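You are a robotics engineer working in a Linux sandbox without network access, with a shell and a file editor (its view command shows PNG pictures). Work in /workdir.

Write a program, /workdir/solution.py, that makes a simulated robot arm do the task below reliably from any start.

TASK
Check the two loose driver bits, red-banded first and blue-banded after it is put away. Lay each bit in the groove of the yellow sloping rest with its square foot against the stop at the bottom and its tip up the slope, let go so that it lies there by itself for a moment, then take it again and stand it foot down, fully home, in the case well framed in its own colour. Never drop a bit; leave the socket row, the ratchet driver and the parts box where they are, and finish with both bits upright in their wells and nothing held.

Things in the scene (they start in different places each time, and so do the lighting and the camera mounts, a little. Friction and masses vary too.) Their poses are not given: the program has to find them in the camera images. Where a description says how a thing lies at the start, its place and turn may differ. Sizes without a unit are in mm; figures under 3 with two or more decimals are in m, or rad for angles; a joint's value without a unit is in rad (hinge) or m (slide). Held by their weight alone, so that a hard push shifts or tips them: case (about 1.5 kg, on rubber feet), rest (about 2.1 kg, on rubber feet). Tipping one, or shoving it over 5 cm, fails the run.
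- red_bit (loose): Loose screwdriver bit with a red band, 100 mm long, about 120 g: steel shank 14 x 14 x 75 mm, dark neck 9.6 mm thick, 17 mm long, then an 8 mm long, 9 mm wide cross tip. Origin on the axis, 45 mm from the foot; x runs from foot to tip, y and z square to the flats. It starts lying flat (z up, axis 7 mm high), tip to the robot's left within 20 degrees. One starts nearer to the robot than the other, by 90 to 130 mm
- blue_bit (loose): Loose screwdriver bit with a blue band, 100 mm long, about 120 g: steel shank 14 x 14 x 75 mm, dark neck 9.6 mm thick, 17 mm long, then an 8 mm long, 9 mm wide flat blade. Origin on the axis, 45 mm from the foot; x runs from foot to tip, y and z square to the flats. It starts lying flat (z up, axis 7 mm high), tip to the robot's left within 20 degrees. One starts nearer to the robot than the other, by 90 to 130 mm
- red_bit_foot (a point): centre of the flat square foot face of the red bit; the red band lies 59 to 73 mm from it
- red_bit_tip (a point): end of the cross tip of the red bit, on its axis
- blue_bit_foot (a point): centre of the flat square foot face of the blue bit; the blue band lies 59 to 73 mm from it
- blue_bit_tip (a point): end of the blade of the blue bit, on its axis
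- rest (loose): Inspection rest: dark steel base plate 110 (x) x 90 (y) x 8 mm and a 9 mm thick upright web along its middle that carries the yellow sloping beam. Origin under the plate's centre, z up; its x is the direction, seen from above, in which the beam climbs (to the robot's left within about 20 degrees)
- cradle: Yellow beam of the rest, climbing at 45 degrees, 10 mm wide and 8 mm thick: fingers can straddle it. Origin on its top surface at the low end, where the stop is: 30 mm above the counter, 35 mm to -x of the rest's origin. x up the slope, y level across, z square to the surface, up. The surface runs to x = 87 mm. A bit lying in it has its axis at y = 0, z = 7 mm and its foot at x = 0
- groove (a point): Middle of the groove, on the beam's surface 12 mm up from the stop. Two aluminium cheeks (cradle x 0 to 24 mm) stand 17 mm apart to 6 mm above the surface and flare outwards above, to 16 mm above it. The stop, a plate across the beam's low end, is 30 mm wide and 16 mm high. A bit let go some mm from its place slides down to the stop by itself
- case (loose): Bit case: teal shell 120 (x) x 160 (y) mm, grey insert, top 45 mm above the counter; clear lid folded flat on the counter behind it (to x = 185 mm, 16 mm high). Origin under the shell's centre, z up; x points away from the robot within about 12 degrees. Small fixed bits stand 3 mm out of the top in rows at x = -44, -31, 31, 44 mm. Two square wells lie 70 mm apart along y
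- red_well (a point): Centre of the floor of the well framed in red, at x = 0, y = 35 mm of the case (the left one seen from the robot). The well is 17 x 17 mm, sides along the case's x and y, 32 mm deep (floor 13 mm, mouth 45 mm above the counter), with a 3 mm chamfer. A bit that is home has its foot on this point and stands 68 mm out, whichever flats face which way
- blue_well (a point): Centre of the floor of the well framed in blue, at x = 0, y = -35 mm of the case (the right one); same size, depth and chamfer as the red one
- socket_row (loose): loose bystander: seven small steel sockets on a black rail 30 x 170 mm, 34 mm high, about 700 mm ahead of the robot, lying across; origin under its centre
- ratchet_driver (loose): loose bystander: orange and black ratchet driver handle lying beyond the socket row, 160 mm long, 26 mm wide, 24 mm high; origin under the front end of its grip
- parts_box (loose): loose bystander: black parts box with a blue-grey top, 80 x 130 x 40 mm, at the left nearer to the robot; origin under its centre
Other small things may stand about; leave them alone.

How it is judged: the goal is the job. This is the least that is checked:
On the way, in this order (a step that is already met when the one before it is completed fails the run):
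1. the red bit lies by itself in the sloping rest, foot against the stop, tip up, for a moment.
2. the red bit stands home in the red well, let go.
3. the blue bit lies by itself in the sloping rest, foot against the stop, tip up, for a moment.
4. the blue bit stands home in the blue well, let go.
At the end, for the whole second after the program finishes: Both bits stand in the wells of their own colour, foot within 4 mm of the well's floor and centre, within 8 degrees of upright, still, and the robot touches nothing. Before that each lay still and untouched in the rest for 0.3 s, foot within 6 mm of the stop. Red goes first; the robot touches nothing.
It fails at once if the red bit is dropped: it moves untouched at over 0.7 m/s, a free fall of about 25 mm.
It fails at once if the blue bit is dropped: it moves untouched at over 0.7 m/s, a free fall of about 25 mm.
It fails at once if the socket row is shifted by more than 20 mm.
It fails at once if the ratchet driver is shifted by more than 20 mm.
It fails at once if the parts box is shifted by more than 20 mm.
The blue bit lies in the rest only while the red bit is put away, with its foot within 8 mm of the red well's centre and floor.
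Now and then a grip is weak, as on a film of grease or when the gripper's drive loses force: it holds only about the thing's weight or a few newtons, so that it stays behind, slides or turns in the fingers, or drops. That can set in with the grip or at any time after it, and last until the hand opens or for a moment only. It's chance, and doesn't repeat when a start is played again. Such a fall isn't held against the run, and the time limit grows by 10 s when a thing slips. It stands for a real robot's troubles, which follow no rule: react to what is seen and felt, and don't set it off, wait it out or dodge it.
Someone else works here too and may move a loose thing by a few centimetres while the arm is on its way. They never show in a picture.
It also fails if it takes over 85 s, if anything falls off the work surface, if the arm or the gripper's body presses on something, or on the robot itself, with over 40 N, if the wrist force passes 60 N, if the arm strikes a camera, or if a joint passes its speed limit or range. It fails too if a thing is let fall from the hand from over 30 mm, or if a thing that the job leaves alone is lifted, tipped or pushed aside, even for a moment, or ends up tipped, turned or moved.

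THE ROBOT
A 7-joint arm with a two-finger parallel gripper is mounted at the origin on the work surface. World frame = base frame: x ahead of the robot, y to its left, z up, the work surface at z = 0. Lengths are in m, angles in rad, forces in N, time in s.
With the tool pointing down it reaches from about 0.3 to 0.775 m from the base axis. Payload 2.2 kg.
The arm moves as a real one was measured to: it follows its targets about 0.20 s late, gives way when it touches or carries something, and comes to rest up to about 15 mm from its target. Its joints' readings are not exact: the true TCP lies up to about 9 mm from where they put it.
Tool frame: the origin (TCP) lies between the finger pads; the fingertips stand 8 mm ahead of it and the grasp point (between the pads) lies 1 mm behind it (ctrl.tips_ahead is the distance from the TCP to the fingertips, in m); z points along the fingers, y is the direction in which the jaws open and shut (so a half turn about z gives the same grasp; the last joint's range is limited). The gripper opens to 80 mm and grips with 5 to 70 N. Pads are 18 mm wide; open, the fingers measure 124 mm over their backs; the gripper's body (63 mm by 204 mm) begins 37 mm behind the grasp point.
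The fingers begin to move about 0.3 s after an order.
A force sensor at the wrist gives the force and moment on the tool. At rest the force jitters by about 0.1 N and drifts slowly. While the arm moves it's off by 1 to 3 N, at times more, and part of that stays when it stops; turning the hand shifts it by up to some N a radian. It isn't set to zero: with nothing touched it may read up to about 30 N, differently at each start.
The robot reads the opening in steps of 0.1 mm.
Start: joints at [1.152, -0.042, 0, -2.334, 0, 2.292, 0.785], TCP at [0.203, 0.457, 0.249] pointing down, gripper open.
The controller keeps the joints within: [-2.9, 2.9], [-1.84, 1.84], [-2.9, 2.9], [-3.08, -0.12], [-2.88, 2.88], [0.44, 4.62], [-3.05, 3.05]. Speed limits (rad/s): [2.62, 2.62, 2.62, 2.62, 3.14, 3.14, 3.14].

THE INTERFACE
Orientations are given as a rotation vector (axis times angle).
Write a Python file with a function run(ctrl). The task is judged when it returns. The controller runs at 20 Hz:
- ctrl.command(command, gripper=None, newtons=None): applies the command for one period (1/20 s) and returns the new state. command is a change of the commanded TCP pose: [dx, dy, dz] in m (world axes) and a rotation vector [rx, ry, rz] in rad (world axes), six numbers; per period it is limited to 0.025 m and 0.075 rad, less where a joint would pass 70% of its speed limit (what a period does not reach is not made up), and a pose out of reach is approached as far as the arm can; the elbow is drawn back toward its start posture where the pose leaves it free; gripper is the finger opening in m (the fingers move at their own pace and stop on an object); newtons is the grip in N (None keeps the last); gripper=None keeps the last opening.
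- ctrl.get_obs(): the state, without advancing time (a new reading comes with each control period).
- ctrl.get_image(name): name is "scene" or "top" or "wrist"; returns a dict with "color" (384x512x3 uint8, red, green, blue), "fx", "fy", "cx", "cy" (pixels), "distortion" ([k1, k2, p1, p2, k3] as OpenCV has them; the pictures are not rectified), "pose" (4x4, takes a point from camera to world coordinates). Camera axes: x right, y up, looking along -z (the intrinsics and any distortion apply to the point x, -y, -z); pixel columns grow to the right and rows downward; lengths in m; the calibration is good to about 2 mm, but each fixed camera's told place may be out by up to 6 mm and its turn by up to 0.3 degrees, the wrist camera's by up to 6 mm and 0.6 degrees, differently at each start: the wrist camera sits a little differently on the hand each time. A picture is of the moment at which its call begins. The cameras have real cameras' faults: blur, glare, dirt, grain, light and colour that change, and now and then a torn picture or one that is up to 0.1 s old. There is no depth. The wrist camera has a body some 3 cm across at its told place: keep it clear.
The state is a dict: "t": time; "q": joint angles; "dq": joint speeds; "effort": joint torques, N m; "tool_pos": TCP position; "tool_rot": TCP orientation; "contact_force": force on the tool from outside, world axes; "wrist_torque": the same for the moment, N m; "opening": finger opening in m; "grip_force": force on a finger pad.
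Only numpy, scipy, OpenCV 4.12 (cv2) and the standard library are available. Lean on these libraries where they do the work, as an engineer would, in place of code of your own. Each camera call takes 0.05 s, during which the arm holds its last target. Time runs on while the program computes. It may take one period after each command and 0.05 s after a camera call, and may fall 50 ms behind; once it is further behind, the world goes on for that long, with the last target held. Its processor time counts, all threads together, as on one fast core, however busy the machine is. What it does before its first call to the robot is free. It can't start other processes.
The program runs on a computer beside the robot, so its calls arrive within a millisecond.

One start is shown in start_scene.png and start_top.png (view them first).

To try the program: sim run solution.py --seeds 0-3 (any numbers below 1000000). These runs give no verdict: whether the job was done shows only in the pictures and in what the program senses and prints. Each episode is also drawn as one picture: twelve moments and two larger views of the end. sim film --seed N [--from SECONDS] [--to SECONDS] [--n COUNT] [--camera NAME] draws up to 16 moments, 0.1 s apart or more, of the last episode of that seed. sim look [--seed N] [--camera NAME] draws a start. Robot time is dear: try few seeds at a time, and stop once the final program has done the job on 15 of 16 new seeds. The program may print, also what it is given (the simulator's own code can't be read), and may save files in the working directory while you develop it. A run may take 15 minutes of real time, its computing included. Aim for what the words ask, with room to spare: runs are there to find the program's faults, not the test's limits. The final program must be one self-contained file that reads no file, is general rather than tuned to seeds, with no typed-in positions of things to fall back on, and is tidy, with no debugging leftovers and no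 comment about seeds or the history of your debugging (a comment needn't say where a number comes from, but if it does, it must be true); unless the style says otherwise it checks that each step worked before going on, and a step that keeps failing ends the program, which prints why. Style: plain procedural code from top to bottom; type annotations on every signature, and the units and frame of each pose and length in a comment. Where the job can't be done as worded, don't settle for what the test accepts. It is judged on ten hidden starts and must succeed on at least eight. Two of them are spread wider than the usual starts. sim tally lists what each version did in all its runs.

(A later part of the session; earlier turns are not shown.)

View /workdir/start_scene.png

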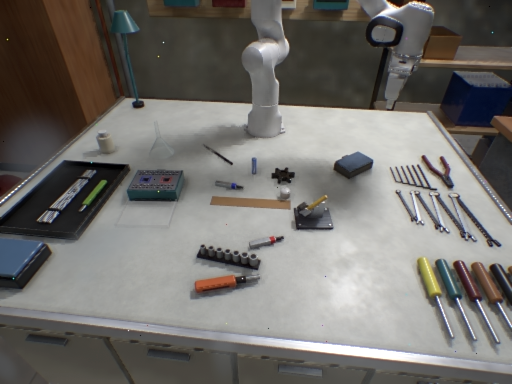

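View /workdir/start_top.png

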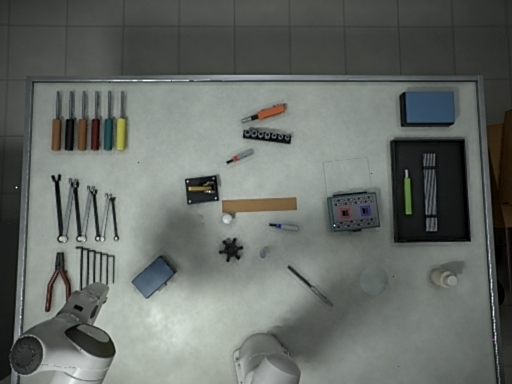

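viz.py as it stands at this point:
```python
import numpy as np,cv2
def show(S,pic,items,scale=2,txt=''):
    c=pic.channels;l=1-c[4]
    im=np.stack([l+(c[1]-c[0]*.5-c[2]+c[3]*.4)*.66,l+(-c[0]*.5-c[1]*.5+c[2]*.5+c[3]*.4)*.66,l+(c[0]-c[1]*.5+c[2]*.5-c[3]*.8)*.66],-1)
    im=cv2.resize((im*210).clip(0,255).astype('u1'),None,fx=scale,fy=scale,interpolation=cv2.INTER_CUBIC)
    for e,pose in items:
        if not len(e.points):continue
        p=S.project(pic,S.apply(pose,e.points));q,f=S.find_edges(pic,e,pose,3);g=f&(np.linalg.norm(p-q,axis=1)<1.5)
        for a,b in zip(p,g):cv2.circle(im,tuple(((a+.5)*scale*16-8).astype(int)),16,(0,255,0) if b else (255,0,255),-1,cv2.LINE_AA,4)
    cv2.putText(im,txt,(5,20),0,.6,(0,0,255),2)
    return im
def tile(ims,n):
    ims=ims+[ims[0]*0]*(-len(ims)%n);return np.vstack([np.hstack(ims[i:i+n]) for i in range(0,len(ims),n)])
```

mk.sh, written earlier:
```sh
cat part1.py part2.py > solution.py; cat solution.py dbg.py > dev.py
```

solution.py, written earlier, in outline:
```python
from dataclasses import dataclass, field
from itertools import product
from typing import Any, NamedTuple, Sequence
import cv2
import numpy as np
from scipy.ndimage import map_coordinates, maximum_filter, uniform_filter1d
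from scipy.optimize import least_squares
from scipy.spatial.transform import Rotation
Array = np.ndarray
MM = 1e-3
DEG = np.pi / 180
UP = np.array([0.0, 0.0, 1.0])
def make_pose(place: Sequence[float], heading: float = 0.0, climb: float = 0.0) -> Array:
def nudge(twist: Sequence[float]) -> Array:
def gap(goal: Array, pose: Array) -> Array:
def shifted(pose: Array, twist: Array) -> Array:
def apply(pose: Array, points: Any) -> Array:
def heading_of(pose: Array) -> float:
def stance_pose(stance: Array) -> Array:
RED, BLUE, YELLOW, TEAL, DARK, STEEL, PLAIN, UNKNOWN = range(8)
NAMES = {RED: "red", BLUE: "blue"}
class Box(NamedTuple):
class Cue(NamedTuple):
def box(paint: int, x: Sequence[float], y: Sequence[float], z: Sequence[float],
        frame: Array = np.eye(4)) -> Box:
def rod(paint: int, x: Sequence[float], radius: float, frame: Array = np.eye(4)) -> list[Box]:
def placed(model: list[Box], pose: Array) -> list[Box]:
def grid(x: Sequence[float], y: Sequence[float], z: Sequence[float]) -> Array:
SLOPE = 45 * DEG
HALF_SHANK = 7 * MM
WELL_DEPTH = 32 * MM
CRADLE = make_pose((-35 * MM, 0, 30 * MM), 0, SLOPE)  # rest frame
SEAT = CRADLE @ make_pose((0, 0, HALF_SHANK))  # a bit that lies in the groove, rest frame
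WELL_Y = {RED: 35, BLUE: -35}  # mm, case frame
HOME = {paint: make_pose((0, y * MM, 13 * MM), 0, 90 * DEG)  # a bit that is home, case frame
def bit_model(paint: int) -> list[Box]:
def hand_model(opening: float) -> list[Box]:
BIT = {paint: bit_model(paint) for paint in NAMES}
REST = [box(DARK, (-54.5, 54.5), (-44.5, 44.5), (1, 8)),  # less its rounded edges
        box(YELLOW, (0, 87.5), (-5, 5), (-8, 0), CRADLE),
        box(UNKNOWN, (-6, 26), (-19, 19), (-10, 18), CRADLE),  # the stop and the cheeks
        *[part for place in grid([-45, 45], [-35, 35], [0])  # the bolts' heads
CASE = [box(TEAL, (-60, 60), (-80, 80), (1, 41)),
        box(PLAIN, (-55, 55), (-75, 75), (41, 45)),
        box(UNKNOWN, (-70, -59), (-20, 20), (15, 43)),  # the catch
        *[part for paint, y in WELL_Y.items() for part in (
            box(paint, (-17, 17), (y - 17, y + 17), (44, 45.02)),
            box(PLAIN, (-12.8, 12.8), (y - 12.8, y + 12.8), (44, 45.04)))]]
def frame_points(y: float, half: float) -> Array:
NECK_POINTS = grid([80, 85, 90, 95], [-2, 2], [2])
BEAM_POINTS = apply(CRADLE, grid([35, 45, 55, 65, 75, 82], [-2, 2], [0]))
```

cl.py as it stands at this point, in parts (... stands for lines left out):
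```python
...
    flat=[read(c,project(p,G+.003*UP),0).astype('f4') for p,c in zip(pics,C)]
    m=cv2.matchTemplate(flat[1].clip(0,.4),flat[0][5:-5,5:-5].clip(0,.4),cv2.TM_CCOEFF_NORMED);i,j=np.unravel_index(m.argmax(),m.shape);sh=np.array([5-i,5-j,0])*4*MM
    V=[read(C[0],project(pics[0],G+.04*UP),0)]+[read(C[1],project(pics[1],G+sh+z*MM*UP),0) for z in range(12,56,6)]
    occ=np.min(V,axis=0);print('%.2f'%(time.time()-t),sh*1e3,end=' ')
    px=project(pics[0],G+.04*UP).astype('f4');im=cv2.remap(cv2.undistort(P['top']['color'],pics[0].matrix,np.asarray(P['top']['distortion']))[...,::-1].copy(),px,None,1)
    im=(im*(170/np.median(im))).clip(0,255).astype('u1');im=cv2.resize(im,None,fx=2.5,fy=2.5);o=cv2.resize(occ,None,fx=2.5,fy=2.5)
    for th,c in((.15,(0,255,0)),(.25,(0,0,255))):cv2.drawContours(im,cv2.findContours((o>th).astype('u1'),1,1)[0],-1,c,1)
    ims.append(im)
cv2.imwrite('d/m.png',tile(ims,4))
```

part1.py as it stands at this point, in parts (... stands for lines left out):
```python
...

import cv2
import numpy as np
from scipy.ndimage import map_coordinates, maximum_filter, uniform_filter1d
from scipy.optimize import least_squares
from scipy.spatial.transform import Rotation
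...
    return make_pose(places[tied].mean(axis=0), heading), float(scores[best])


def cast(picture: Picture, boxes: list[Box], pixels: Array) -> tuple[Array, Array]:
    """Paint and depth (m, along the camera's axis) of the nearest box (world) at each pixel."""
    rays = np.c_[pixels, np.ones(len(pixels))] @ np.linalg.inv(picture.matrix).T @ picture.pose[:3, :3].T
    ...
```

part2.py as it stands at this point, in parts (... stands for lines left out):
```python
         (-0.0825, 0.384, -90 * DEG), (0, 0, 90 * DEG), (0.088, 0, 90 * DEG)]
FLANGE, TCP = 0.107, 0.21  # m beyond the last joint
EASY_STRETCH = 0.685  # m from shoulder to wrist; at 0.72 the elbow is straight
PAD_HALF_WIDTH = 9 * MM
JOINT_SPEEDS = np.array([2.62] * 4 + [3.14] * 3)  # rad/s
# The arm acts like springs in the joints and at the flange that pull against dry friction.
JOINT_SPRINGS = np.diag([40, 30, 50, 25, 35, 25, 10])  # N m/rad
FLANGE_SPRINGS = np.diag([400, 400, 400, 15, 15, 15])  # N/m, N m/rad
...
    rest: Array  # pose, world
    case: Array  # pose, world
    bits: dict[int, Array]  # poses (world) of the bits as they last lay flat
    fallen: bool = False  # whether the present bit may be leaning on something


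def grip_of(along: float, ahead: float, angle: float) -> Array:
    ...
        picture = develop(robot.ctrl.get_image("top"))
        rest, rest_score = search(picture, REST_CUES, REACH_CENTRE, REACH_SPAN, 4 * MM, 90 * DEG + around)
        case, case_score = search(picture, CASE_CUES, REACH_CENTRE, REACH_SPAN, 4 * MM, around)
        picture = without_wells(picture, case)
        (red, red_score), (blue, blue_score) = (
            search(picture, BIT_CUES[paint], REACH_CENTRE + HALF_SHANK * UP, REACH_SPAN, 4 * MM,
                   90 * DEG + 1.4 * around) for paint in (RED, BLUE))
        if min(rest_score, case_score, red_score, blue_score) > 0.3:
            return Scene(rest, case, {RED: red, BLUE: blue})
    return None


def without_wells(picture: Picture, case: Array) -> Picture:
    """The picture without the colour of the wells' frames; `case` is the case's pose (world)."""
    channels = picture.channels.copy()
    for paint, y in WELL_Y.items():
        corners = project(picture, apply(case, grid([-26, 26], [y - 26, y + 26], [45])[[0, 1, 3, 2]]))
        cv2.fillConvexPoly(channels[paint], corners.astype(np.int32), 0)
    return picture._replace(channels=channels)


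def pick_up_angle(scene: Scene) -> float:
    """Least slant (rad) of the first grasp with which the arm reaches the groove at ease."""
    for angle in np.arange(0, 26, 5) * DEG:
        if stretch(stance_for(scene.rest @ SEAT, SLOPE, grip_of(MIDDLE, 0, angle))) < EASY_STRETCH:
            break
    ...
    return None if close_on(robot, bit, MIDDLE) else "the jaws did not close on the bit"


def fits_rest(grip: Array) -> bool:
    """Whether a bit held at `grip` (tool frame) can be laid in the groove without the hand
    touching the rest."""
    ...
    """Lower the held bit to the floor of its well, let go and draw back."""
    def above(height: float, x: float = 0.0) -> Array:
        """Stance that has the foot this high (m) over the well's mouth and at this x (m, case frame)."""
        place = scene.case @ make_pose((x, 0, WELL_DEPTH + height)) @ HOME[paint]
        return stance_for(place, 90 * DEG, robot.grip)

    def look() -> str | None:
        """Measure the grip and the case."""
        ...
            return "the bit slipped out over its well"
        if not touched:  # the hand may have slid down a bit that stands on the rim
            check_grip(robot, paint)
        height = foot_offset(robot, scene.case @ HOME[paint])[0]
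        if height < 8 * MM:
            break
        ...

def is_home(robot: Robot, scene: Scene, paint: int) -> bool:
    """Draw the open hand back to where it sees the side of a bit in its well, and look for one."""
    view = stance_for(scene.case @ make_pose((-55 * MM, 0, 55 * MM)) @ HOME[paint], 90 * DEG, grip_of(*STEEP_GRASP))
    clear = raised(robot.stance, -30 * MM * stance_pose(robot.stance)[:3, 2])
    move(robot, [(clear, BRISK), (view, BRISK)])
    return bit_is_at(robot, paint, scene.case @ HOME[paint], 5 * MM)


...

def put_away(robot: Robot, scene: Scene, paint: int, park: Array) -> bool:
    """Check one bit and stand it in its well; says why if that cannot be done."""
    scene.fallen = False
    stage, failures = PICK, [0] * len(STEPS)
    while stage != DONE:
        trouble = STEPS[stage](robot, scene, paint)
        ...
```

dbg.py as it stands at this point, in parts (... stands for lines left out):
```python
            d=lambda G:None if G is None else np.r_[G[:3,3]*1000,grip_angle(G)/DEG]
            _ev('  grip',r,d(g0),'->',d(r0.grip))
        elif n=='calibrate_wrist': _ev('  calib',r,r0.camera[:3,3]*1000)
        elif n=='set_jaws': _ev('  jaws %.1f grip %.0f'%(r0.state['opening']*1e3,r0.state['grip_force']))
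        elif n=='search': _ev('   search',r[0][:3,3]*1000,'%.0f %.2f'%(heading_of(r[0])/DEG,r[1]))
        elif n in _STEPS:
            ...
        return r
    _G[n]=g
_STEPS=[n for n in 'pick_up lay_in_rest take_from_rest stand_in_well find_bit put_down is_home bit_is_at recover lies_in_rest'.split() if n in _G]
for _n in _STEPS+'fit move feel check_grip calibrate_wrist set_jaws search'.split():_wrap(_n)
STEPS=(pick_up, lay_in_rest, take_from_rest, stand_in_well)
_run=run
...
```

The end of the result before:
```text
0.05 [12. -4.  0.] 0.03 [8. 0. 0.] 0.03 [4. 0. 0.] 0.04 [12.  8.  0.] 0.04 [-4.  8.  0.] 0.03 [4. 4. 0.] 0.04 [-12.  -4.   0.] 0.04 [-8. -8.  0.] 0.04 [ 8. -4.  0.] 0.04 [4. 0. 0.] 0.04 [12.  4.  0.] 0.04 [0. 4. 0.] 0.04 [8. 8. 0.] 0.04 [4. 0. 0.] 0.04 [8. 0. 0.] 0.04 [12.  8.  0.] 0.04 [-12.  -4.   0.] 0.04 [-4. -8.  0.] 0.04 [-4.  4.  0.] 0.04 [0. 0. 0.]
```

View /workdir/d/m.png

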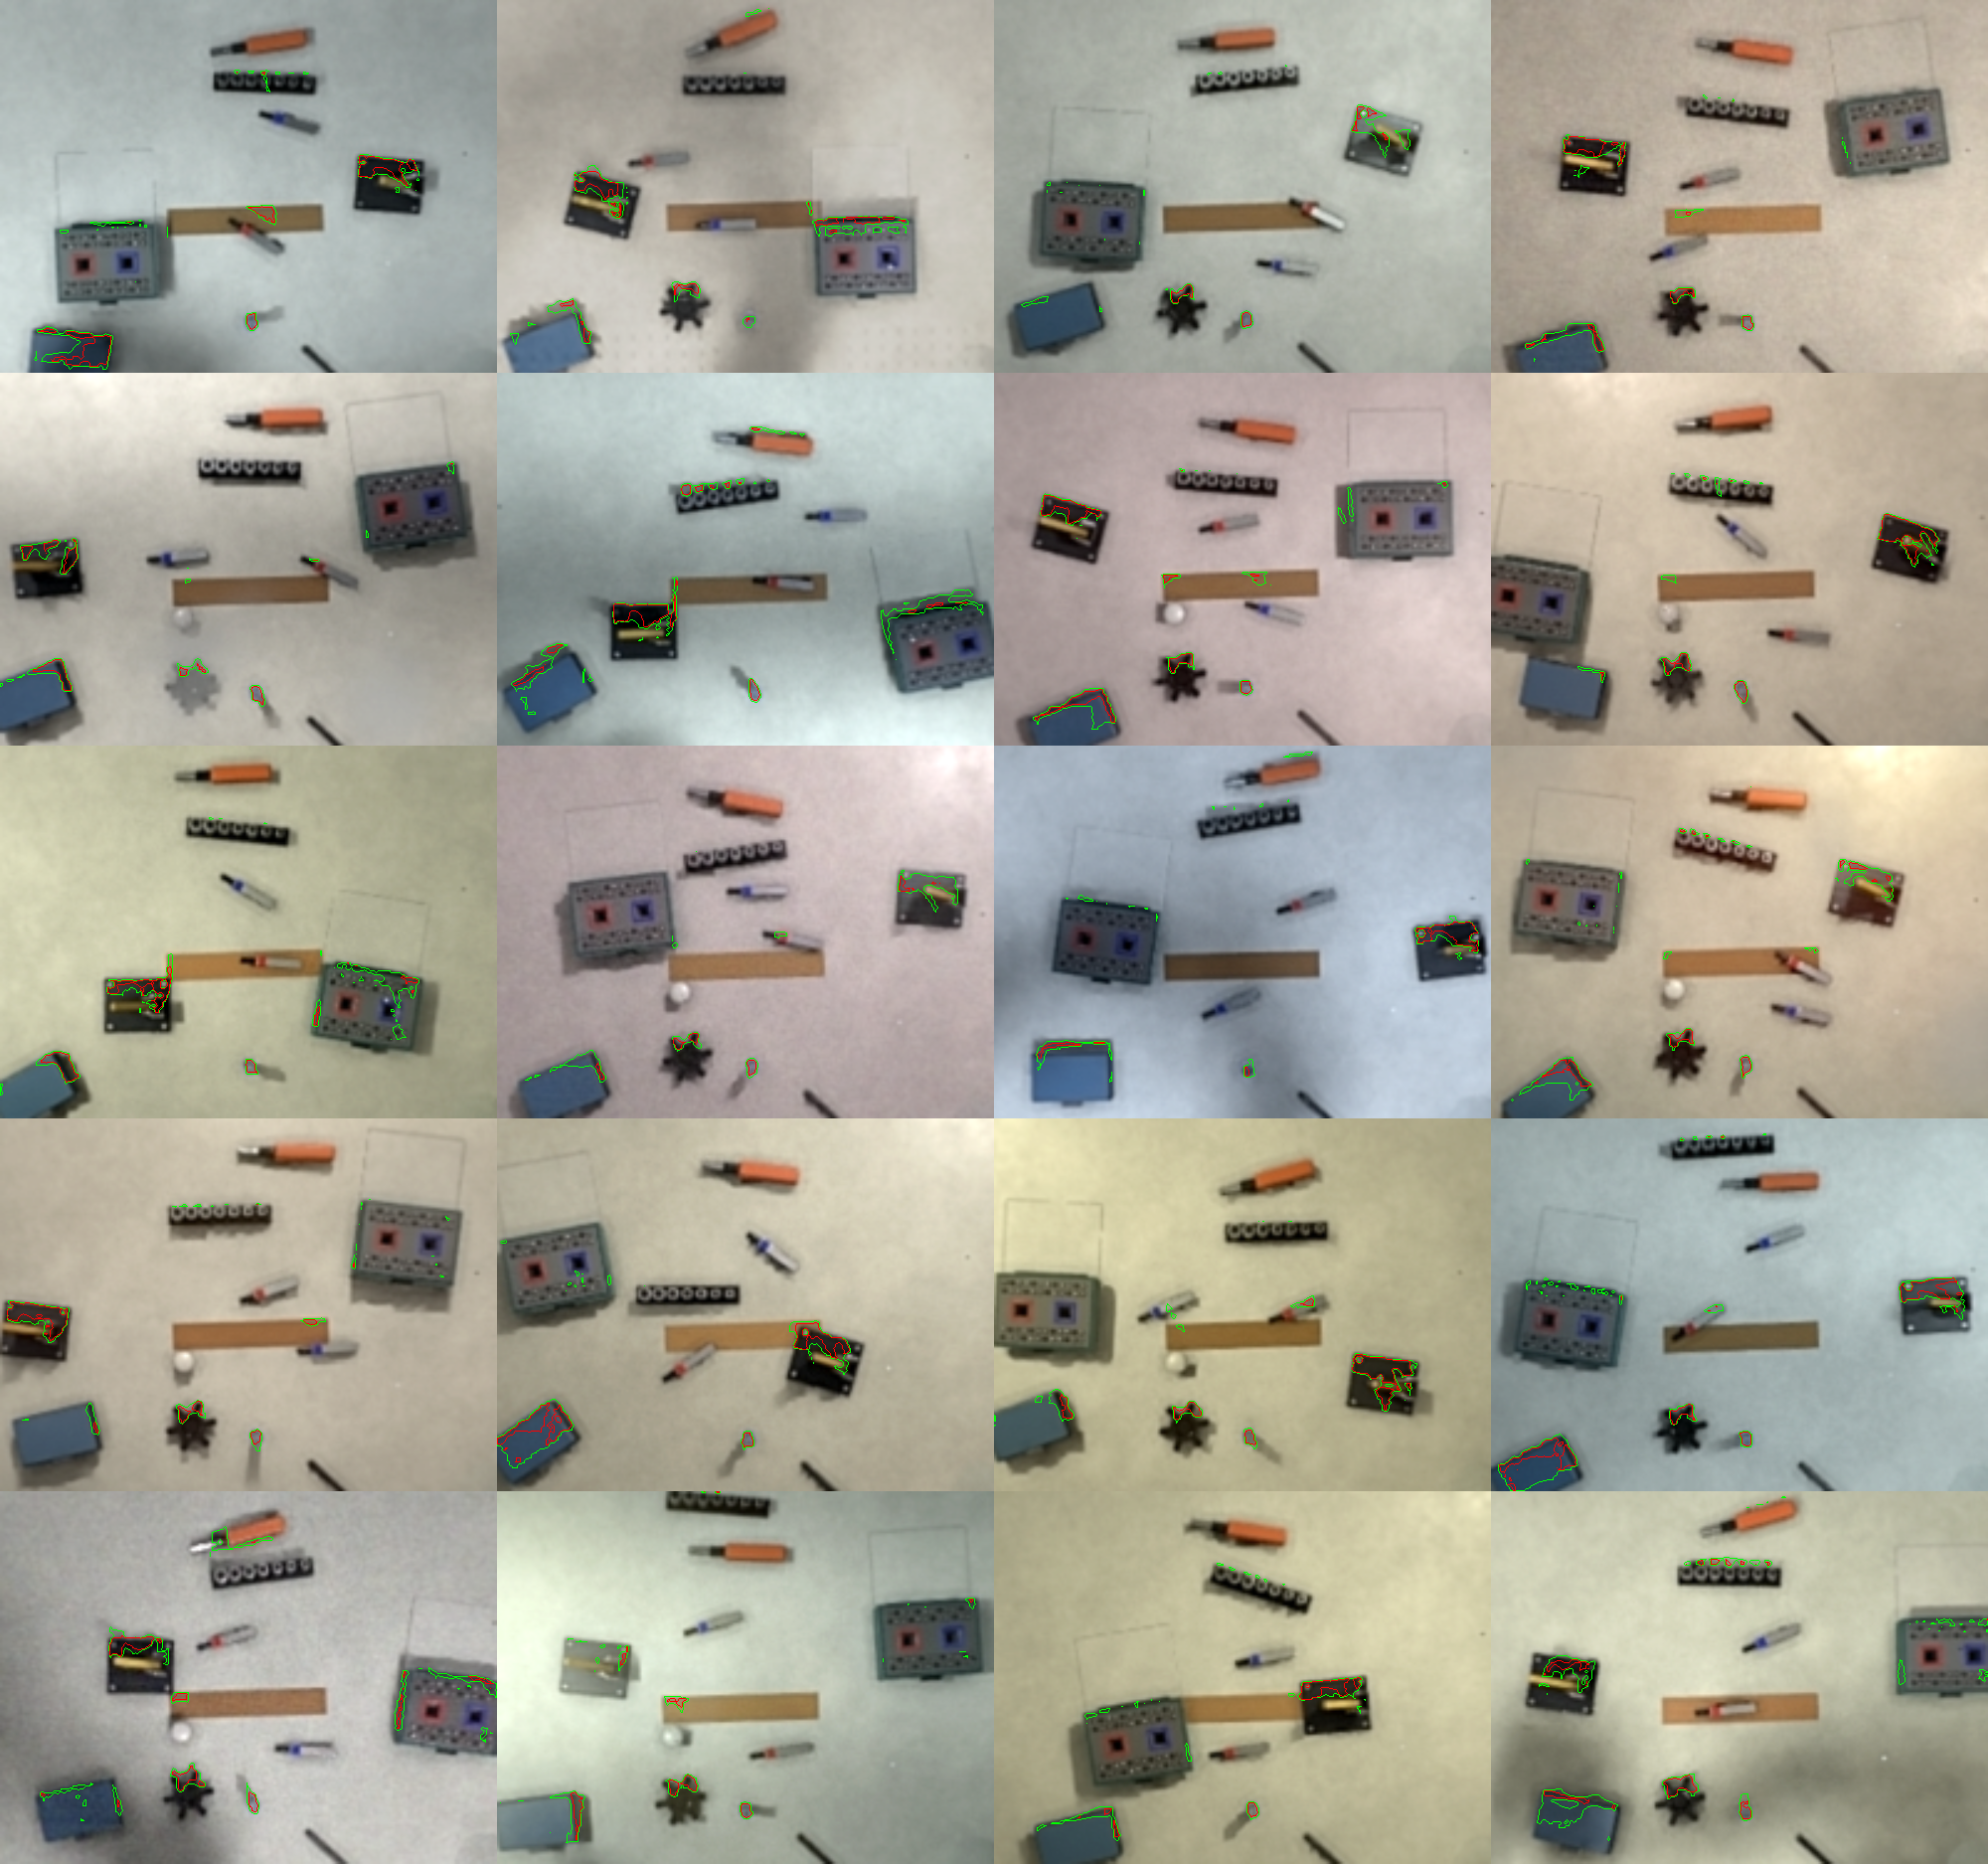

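```bash
cd /workdir && python3 - <<'E'
s=open('cl.py').read()
s=s.replace("    occ=np.min(V,axis=0)","""    eye=pics[1].pose[:3,3];Q=G+.046*UP;behind=eye+(Q-eye)*eye[2]/(eye[2]-.046+.006)
    V.append(read(C[1],project(pics[1],Q+sh),0)-read(cv2.dilate(C[0][0],np.ones((3,3)))[None],project(pics[0],behind),0)+.1)
    occ=np.min(V,axis=0)""").replace("(.15,(0,255,0)),(.25,(0,0,255))","(.15,(0,255,0)),(.2,(0,0,255))")
open('cl.py','w').write(s)
E
OMP_NUM_THREADS=1 python3 cl.py >/dev/null
```

View /workdir/d/m.png

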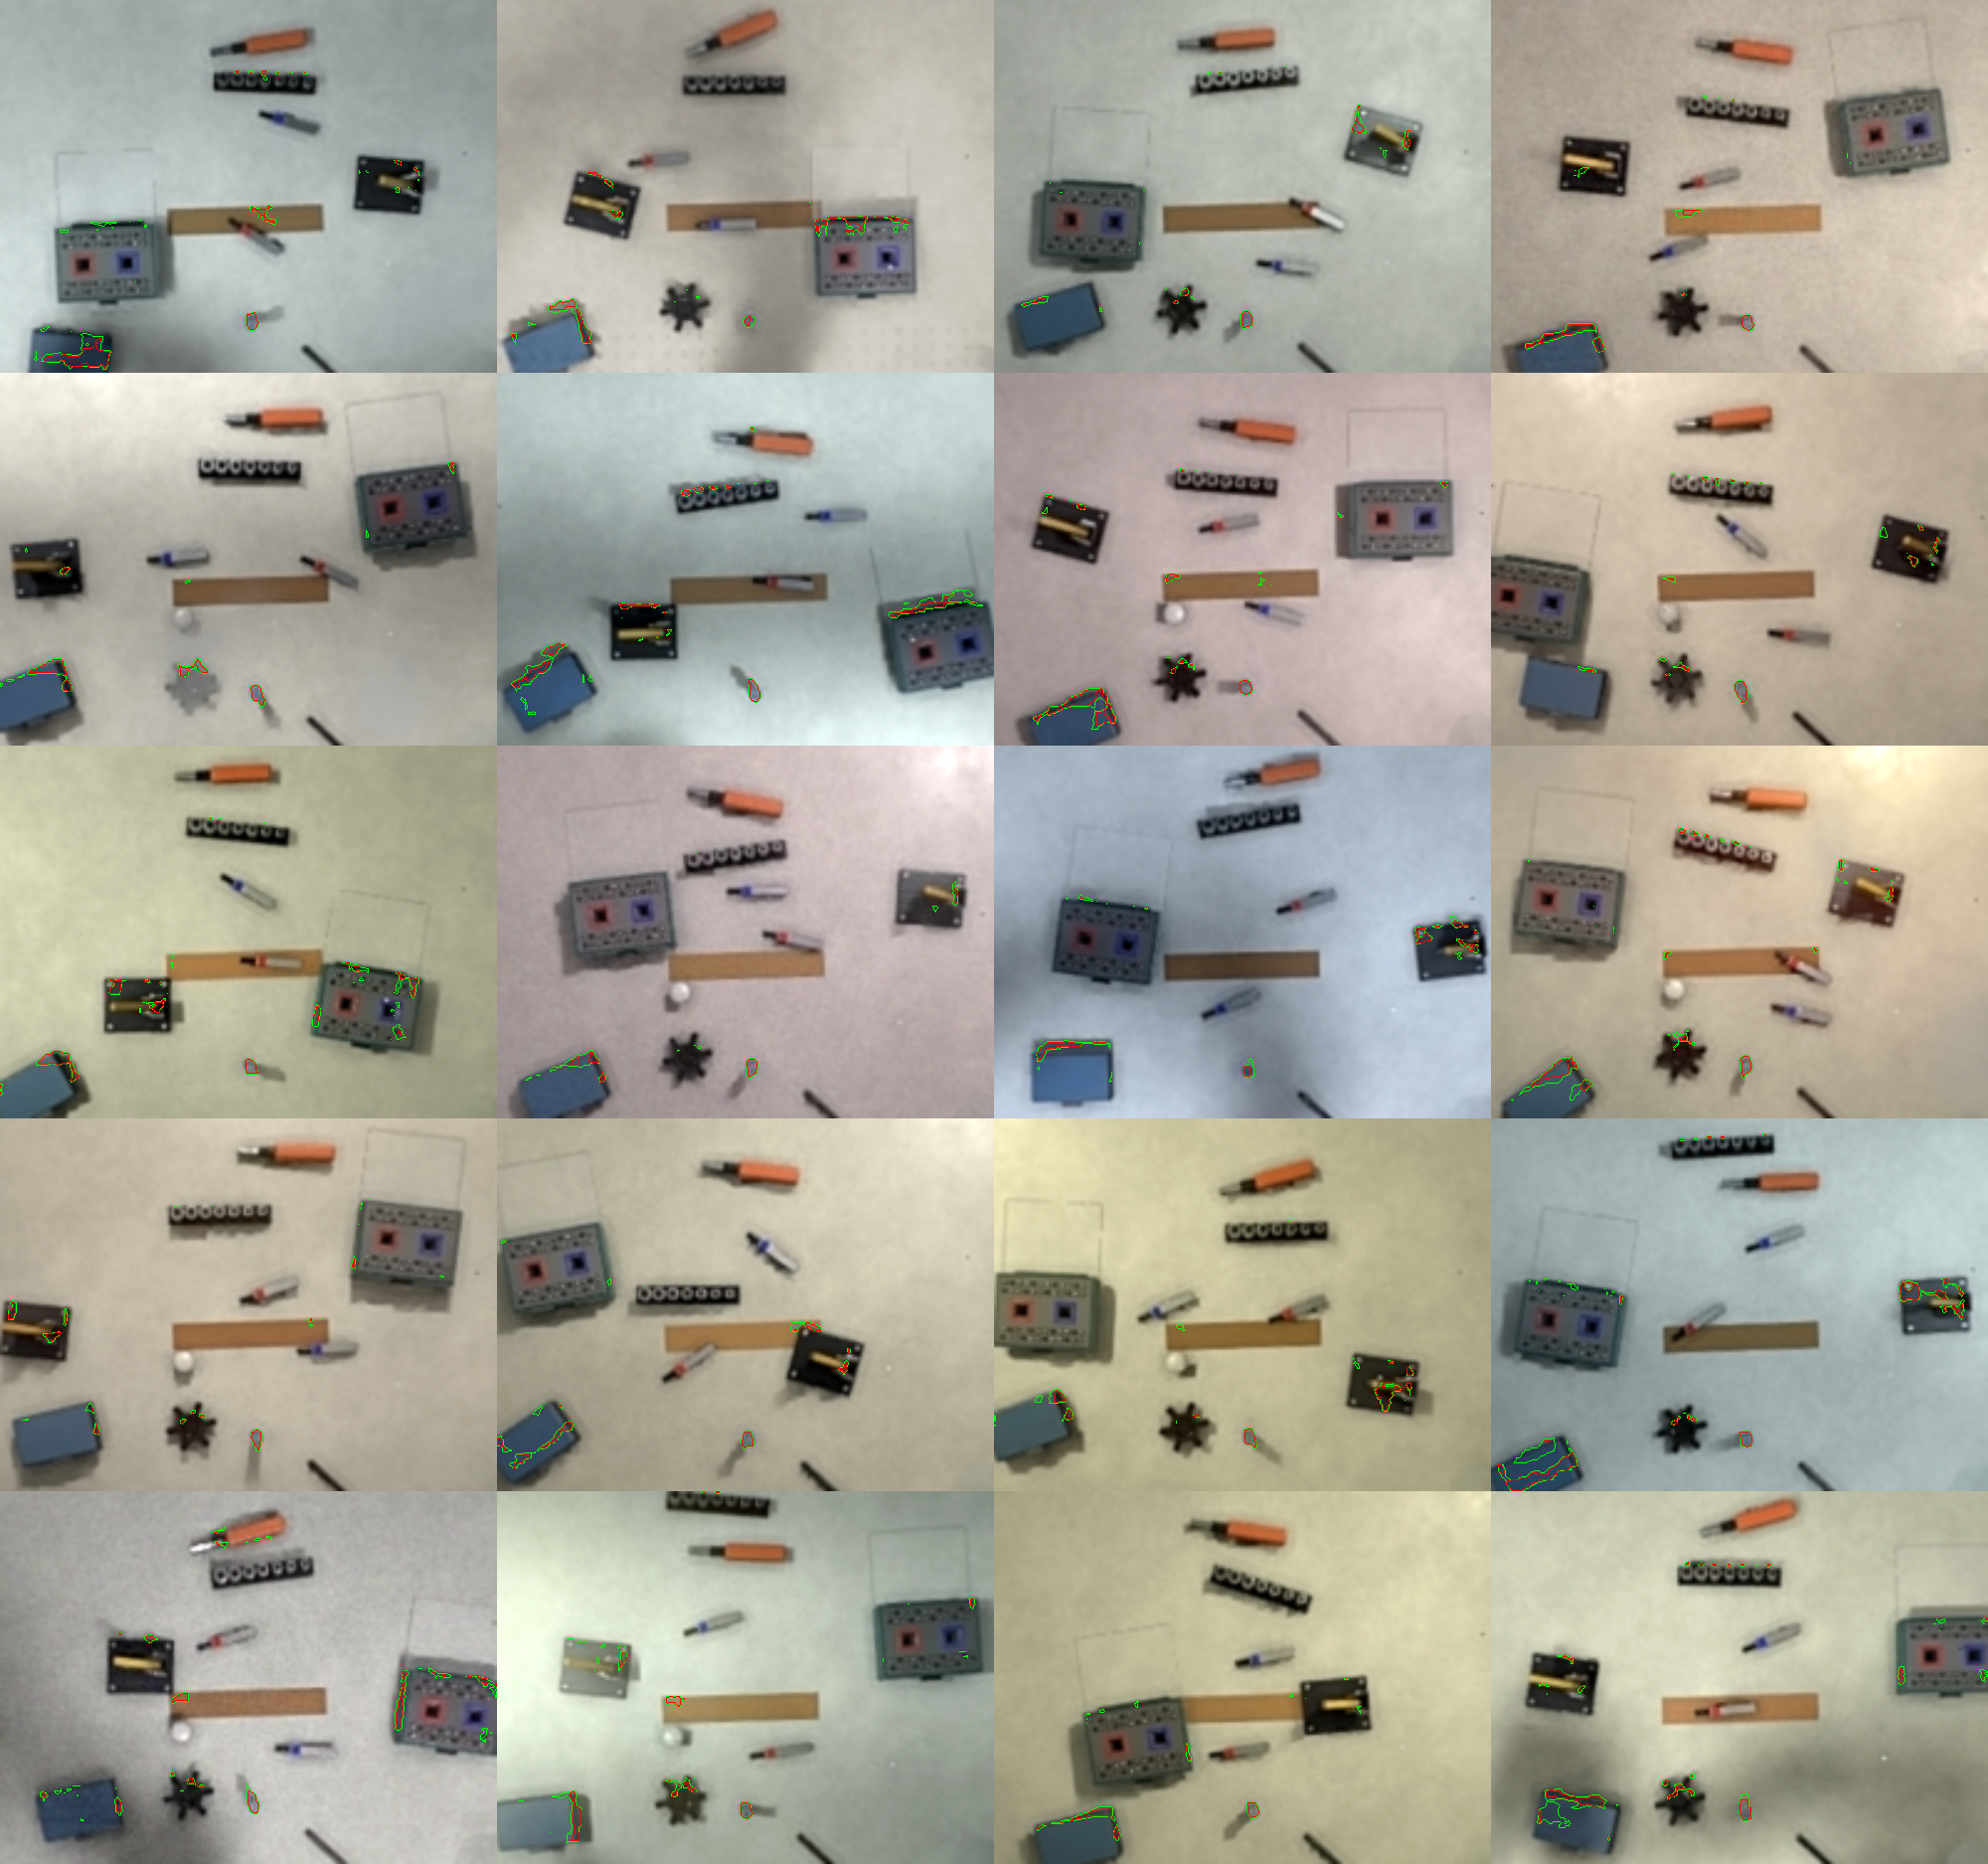

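```bash
cd /workdir && python3 - <<'E'
s=open('part1.py').read()
s=s.replace('''def cast(picture''','''def standing_out(picture: Picture) -> Array:
    """How much darker or bluer than the counter round it each pixel is."""
    dark = picture.channels[DARK]
    counter = cv2.morphologyEx(cv2.GaussianBlur(dark, (0, 0), 1.5), cv2.MORPH_OPEN, np.ones((21, 21)))
    return (dark - counter) / np.maximum(1 - counter, 0.3) + picture.channels[BLUE]


def find_tall(top: Picture, side: Picture, centre: Array, span: Sequence[float]) -> Array:
    """Points (m, world) on the counter, within `span` (m in x and y) of `centre` (m, world), on
    which something small stands that is over 50 mm tall."""
    cell = 4 * MM
    spots = np.stack(np.meshgrid(*[np.arange(-half, half, cell) for half in span], [0]), axis=-1)[:, :, 0] + centre
    from_top, from_side = standing_out(top), standing_out(side)

    def seen(picture: Picture, image: Array, points: Array) -> Array:
        """The image's values at points (m, world)."""
        return read(image[None], project(picture, points), 0).astype(np.float32)

    # What lies flat looks alike in both views, which gives the offset between the two cameras.
    match = cv2.matchTemplate(seen(side, from_side, spots + 3 * MM * UP).clip(0, 0.4),
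                              seen(top, from_top, spots + 3 * MM * UP).clip(0, 0.4)[5:-5, 5:-5], cv2.TM_CCOEFF_NORMED)
    offset = np.r_[np.array(cv2.minMaxLoc(match)[3]) - 5, 0] * cell
    signs = [seen(side, from_side, spots + offset + height * MM * UP) for height in range(12, 56, 6)]
    signs.append(seen(top, from_top, spots + 40 * MM * UP))
    # What the side view shows at some height must not be a low thing that lies further back.
    eye, upper = side.pose[:3, 3], spots + 46 * MM * UP
    behind = eye + (upper - eye) * eye[2] / (eye[2] - 40 * MM)
    signs.append(seen(side, from_side, upper + offset) - seen(top, maximum_filter(from_top, 3), behind) + 0.1)
    return spots[binary_opening(np.min(signs, axis=0) > 0.15, np.ones((3, 3)))]


def cast(picture''')
s=s.replace("import map_coordinates,","import binary_opening, map_coordinates,")
open('part1.py','w').write(s)
s=open('part2.py').read()
s=s.replace('''    fallen: bool = False  # whether the present bit may be leaning on something
''','''    tall: Array  # points (m, world) on the counter where something tall stands
    well_turn: float  # the hand's heading at the wells, rad from the case's x
    fallen: bool = False  # whether the present bit may be leaning on something
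    blocked: list[float] = field(default_factory=list)  # headings (rad, world) at which picking it up failed
''')
s=s.replace('''        picture = without_wells(picture, case)
        (red, red_score), (blue, blue_score) = (
            search(picture, BIT_CUES[paint], REACH_CENTRE + HALF_SHANK * UP, REACH_SPAN, 4 * MM,
                   90 * DEG + 1.4 * around) for paint in (RED, BLUE))
        if min(rest_score, case_score, red_score, blue_score) > 0.3:
            return Scene(rest, case, {RED: red, BLUE: blue})
    return None
''','''        (red, red_score), (blue, blue_score) = (
            search(without_wells(picture, case), BIT_CUES[paint], REACH_CENTRE + HALF_SHANK * UP, REACH_SPAN,
                   4 * MM, 90 * DEG + 1.4 * around) for paint in (RED, BLUE))
        if min(rest_score, case_score, red_score, blue_score) > 0.3:
            tall = find_tall(picture, develop(robot.ctrl.get_image("scene")), REACH_CENTRE, (0.28, 0.4))
            return Scene(rest, case, {RED: red, BLUE: blue}, tall, well_turn(case))
    return None


def well_turn(case: Array) -> float:
    """The hand's heading at the wells (rad from the x of `case`, a world pose): to the left as at
    the rest, where the wrist is well bent, or straight ahead if the arm must stretch for that."""
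    left = case @ HOME[BLUE] @ nudge([0, 0, 0, 90 * DEG, 0, 0])
    return 90 * DEG if stretch(stance_for(left, 90 * DEG, grip_of(*STEEP_GRASP))) < EASY_STRETCH - 0.03 else 0.0


def home(scene: Scene, paint: int) -> Array:
    """Pose (world) of a bit that the hand has stood in its well."""
    return scene.case @ HOME[paint] @ nudge([0, 0, 0, scene.well_turn, 0, 0])
''')
a=s.index('def pick_up_angle(');b=s.index('def fits_rest(')
s=s[:a]+'''def least_slant(scene: Scene) -> float:
    """Least grip angle (rad) of the first grasp with which the arm reaches the groove at ease."""
    for angle in np.arange(0, 26, 5) * DEG:
        if stretch(stance_for(scene.rest @ SEAT, SLOPE, grip_of(MIDDLE, 0, angle))) < EASY_STRETCH:
            break
    return float(angle)


def tips_below(robot: Robot, tilt: float) -> float:
    """How far (m) the fingertips' lowest edge is below the TCP at this tilt (rad)."""
    return robot.ctrl.tips_ahead * np.cos(tilt) + PAD_HALF_WIDTH * abs(np.sin(tilt))


def flat_grasp(robot: Robot, bit: Array, along: float, angle: float, turn: float) -> Array:
    """Stance for taking a bit that lies at `bit` (world), `along` (m) from its foot, at this grip
    angle (rad) and with the hand turned by `turn` (rad); the closing jaws then turn the bit."""
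    height = tips_below(robot, angle) + 2.5 * MM - HALF_SHANK
    aligned = make_pose(apply(bit, (along, 0, 0)), heading_of(bit) + turn)
    return stance_for(aligned, 0, grip_of(0, height / np.cos(angle), angle))


def clear_grasp(robot: Robot, scene: Scene, paint: int) -> tuple[Array, float]:
    """The plainest grasp that keeps the gripper's body off tall things: its stance, and its
    distance (m) from the bit's foot."""
    known = [apply(scene.rest @ CRADLE, grid(np.arange(30, 88, 4), [-5, 5], [0]))]
    if paint == BLUE:
        known.append(apply(home(scene, RED), grid([0], [-7, 0, 7], [-7, 0, 7])))
    tops = np.concatenate([scene.tall, *known]) * (1, 1, 0) + 65 * MM * UP
    slant, options = least_slant(scene), []
    for along, angle, turn in product((MIDDLE, 40 * MM, 53 * MM), (slant, max(slant, 15 * DEG)),
                                      np.arange(-32, 33, 8) * DEG):
        stance = flat_grasp(robot, scene.bits[paint], along, angle, turn)
        x, y, z = apply(np.linalg.inv(stance_pose(stance)), tops).T
        depths = np.min([BODY[0] - abs(x), BODY[1] - abs(y), -BODY[2] - z], axis=0) + 12 * MM
        cost = np.linalg.norm(depths.clip(0)) / (12 * MM) + abs(turn) + angle + abs(along - MIDDLE) / (30 * MM)
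        cost += 3 * sum(abs(stance[3] - heading) < 20 * DEG for heading in scene.blocked)
        options.append((cost, stance, along))
    return min(options, key=lambda option: option[0])[1:]


def pick_up(robot: Robot, scene: Scene, paint: int) -> str | None:
    """Take a bit that lies flat. Like the other steps, returns what went wrong, if anything."""
    def lookout() -> Array:
        """Stance over the bit."""
        return raised(flat_grasp(robot, scene.bits[paint], MIDDLE, least_slant(scene), 0), 65 * MM * UP)

    if not travel(robot, lookout(), CROSSING):
        return "the hand met something on its way to the bit"
    for _ in range(3):
        bit = sight(robot, BIT[paint], BIT_CUES[paint], scene.bits[paint], (MIDDLE, 0, 0), [], LIKELY,
                    FALLEN if scene.fallen else STANDING)
        if bit is None:
            return "the bit is not where it was expected"
        scene.bits[paint] = bit
        change = lookout() - robot.stance
        if np.linalg.norm(change[:2]) < FAR_OFF and abs(change[3]) < 20 * DEG:
            break
        move(robot, [(lookout(), BRISK)])
    grasp, along = clear_grasp(robot, scene, paint)
    robot.jaws = JAWS_OPEN + 2 * PAD_HALF_WIDTH * abs(np.tan(grasp[3] - heading_of(bit)))
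    if not move(robot, [(raised(grasp, 45 * MM * UP), BRISK), (raised(grasp, 23 * MM * UP), BRISK),
                        (raised(grasp, 3 * MM * UP), 0.7 * SLOW)], TOUCH):
        scene.blocked.append(grasp[3])
        return "the hand met something above the bit"
    # Touching the counter tells the bit's height better than the camera does.
    axis = apply(bit, (along, 0, 0))
    if feel(robot, -UP, 10 * MM, 0.018, 2.5):
        axis[2] = robot.state["tool_pos"][2] - tips_below(robot, grasp[4]) + HALF_SHANK
        robot.stance = raised(robot.stance, 2 * MM * UP)
    aligned = make_pose(axis, grasp[3]) @ make_pose((-along, 0, 0))
    return None if close_on(robot, aligned, along) else "the jaws did not close on the bit"


'''+s[b:]
s=s.replace('''PAD_HALF_WIDTH = 9 * MM
''','''PAD_HALF_WIDTH = 9 * MM
BODY = np.array([31.5, 102, 38]) * MM  # the gripper's body: half sizes along tool x and y, distance behind the TCP
''')
s=s.replace('''        place = scene.case @ make_pose((x, 0, WELL_DEPTH + height)) @ HOME[paint]
        return stance_for(place, 90 * DEG, robot.grip)
''','''        shift = x * scene.case[:3, 0] + (WELL_DEPTH + height) * UP
        return raised(stance_for(home(scene, paint), 90 * DEG, robot.grip), shift)
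''')
s=s.replace("foot_offset(robot, scene.case @ HOME[paint])","foot_offset(robot, home(scene, paint))")
s=s.replace("view = stance_for(scene.case @ make_pose((-55 * MM, 0, 55 * MM)) @ HOME[paint], 90 * DEG, grip_of(*STEEP_GRASP))","view = stance_for(home(scene, paint) @ make_pose((55 * MM, 0, 55 * MM)), 90 * DEG, grip_of(*STEEP_GRASP))")
s=s.replace("bit_is_at(robot, paint, scene.case @ HOME[paint], 5 * MM)","bit_is_at(robot, paint, home(scene, paint), 5 * MM)")
s=s.replace("    scene.fallen = False\n","    scene.fallen, scene.blocked = False, []\n")
open('part2.py','w').write(s)
s=open('dbg.py').read()
s=s.replace("        elif n=='set_jaws'","        elif n=='clear_grasp': _ev('  grasp along %.0f tilt %.0f turn %.0f'%(r[1]*1e3,r[0][4]/DEG,(r[0][3]-heading_of(a[1].bits[a[2]]))/DEG),'well turn %.0f'%(a[1].well_turn/DEG))\n        elif n=='set_jaws'").replace("'fit move feel","'clear_grasp fit move feel")
open('dbg.py','w').write(s)
E
sh mk.sh; cat > cg.py <<'E'
import pickle,glob,time
from solution import *
from viz import tile
np.set_printoptions(precision=2,suppress=True,linewidth=200)
class C:
    tips_ahead=.008
    def get_image(s,n): return s.P[n]
class R: ctrl=C()
ims=[]
for f in sorted(glob.glob('pp/*.pkl')):
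    R.ctrl.P=P=pickle.load(open(f,'rb'));t=time.time();s=survey(R);t=time.time()-t;pic=develop(P['top'])
    im=cv2.undistort(P['top']['color'],pic.matrix,np.asarray(P['top']['distortion']))[...,::-1].copy();im=(im*(170/np.median(im))).clip(0,255).astype('u1');im=cv2.resize(im,None,fx=2,fy=2)
    for p in project(pic,s.tall+.05*UP)*2: cv2.circle(im,tuple((p+.5).astype(int)),1,(255,0,255),-1)
    o=[]
    for p in NAMES:
        st,al=clear_grasp(R,s,p);o.append((round(al*1e3),round(st[4]/DEG),round((st[3]-heading_of(s.bits[p]))/DEG)))
        cv2.polylines(im,[(2*project(pic,apply(stance_pose(st),grid([-31,31],[-102,102],[-38])[[0,1,3,2]]))).astype(np.int32)],True,(0,0,255) if p==RED else (255,0,0),1)
    print('%.2f'%t,s.case[:2,3],s.well_turn/DEG,o,heading_of(home(s,RED))/DEG);ims.append(im[210:560,280:760])
cv2.imwrite('d/m.png',tile(ims,4))
E
OMP_NUM_THREADS=1 python3 cg.py
```

View /workdir/d/m.png

```text
0.20 [0.43 0.23] 90.0 [(40, 0, -32), (45, 0, 0)] 92.0
0.17 [ 0.44 -0.19] 90.0 [(45, 0, 0), (45, 0, 0)] 91.0
0.17 [0.5  0.24] 90.0 [(45, 0, 0), (45, 0, 0)] 86.79998050225194
0.17 [ 0.64 -0.25] 0.0 [(45, 0, 8), (45, -15, 32)] 7.999999999999998
0.16 [ 0.64 -0.26] 0.0 [(45, 0, 0), (45, 0, 0)] 7.999999999999998
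0.17 [ 0.41 -0.32] 90.0 [(45, 0, 0), (45, 0, 0)] 102.79998050225194
0.16 [ 0.62 -0.26] 90.0 [(45, 0, 0), (45, 0, 0)] 90.49996191992263
0.16 [0.49 0.34] 90.0 [(45, 0, 0), (45, 0, 0)] 81.81814885405365
0.19 [ 0.43 -0.19] 90.0 [(45, 0, 0), (45, 0, 0)] 82.7499761991359
0.17 [0.58 0.2 ] 90.0 [(45, 0, 0), (45, 0, 0)] 96.66663657794041
0.17 [0.54 0.22] 90.0 [(45, 0, 0), (45, 0, 24)] 82.0
0.18 [0.6  0.28] 90.0 [(45, 0, 0), (45, 0, 0)] 83.33330925208482
0.17 [ 0.65 -0.25] 0.0 [(45, 0, 0), (45, 0, 0)] -6.0
0.17 [0.61 0.31] 90.0 [(45, 0, 0), (45, 0, 0)] 100.66669073471454
0.18 [0.54 0.32] 90.0 [(45, 0, 0), (45, 0, 0)] 88.90904145570462
0.18 [0.52 0.27] 90.0 [(45, 0, 0), (45, 0, 0)] 81.7142715048153
0.18 [ 0.49 -0.33] 90.0 [(45, 0, 0), (45, 0, 0)] 81.33336342205959
0.18 [ 0.61 -0.29] 0.0 [(45, 0, 0), (45, 0, 0)] 3.3295630553023208
0.19 [0.45 0.17] 90.0 [(45, 0, 32), (45, 0, 0)] 100.0
0.17 [ 0.59 -0.34] 0.0 [(45, 0, 0), (45, 0, 0)] 0.7999805022519395
```

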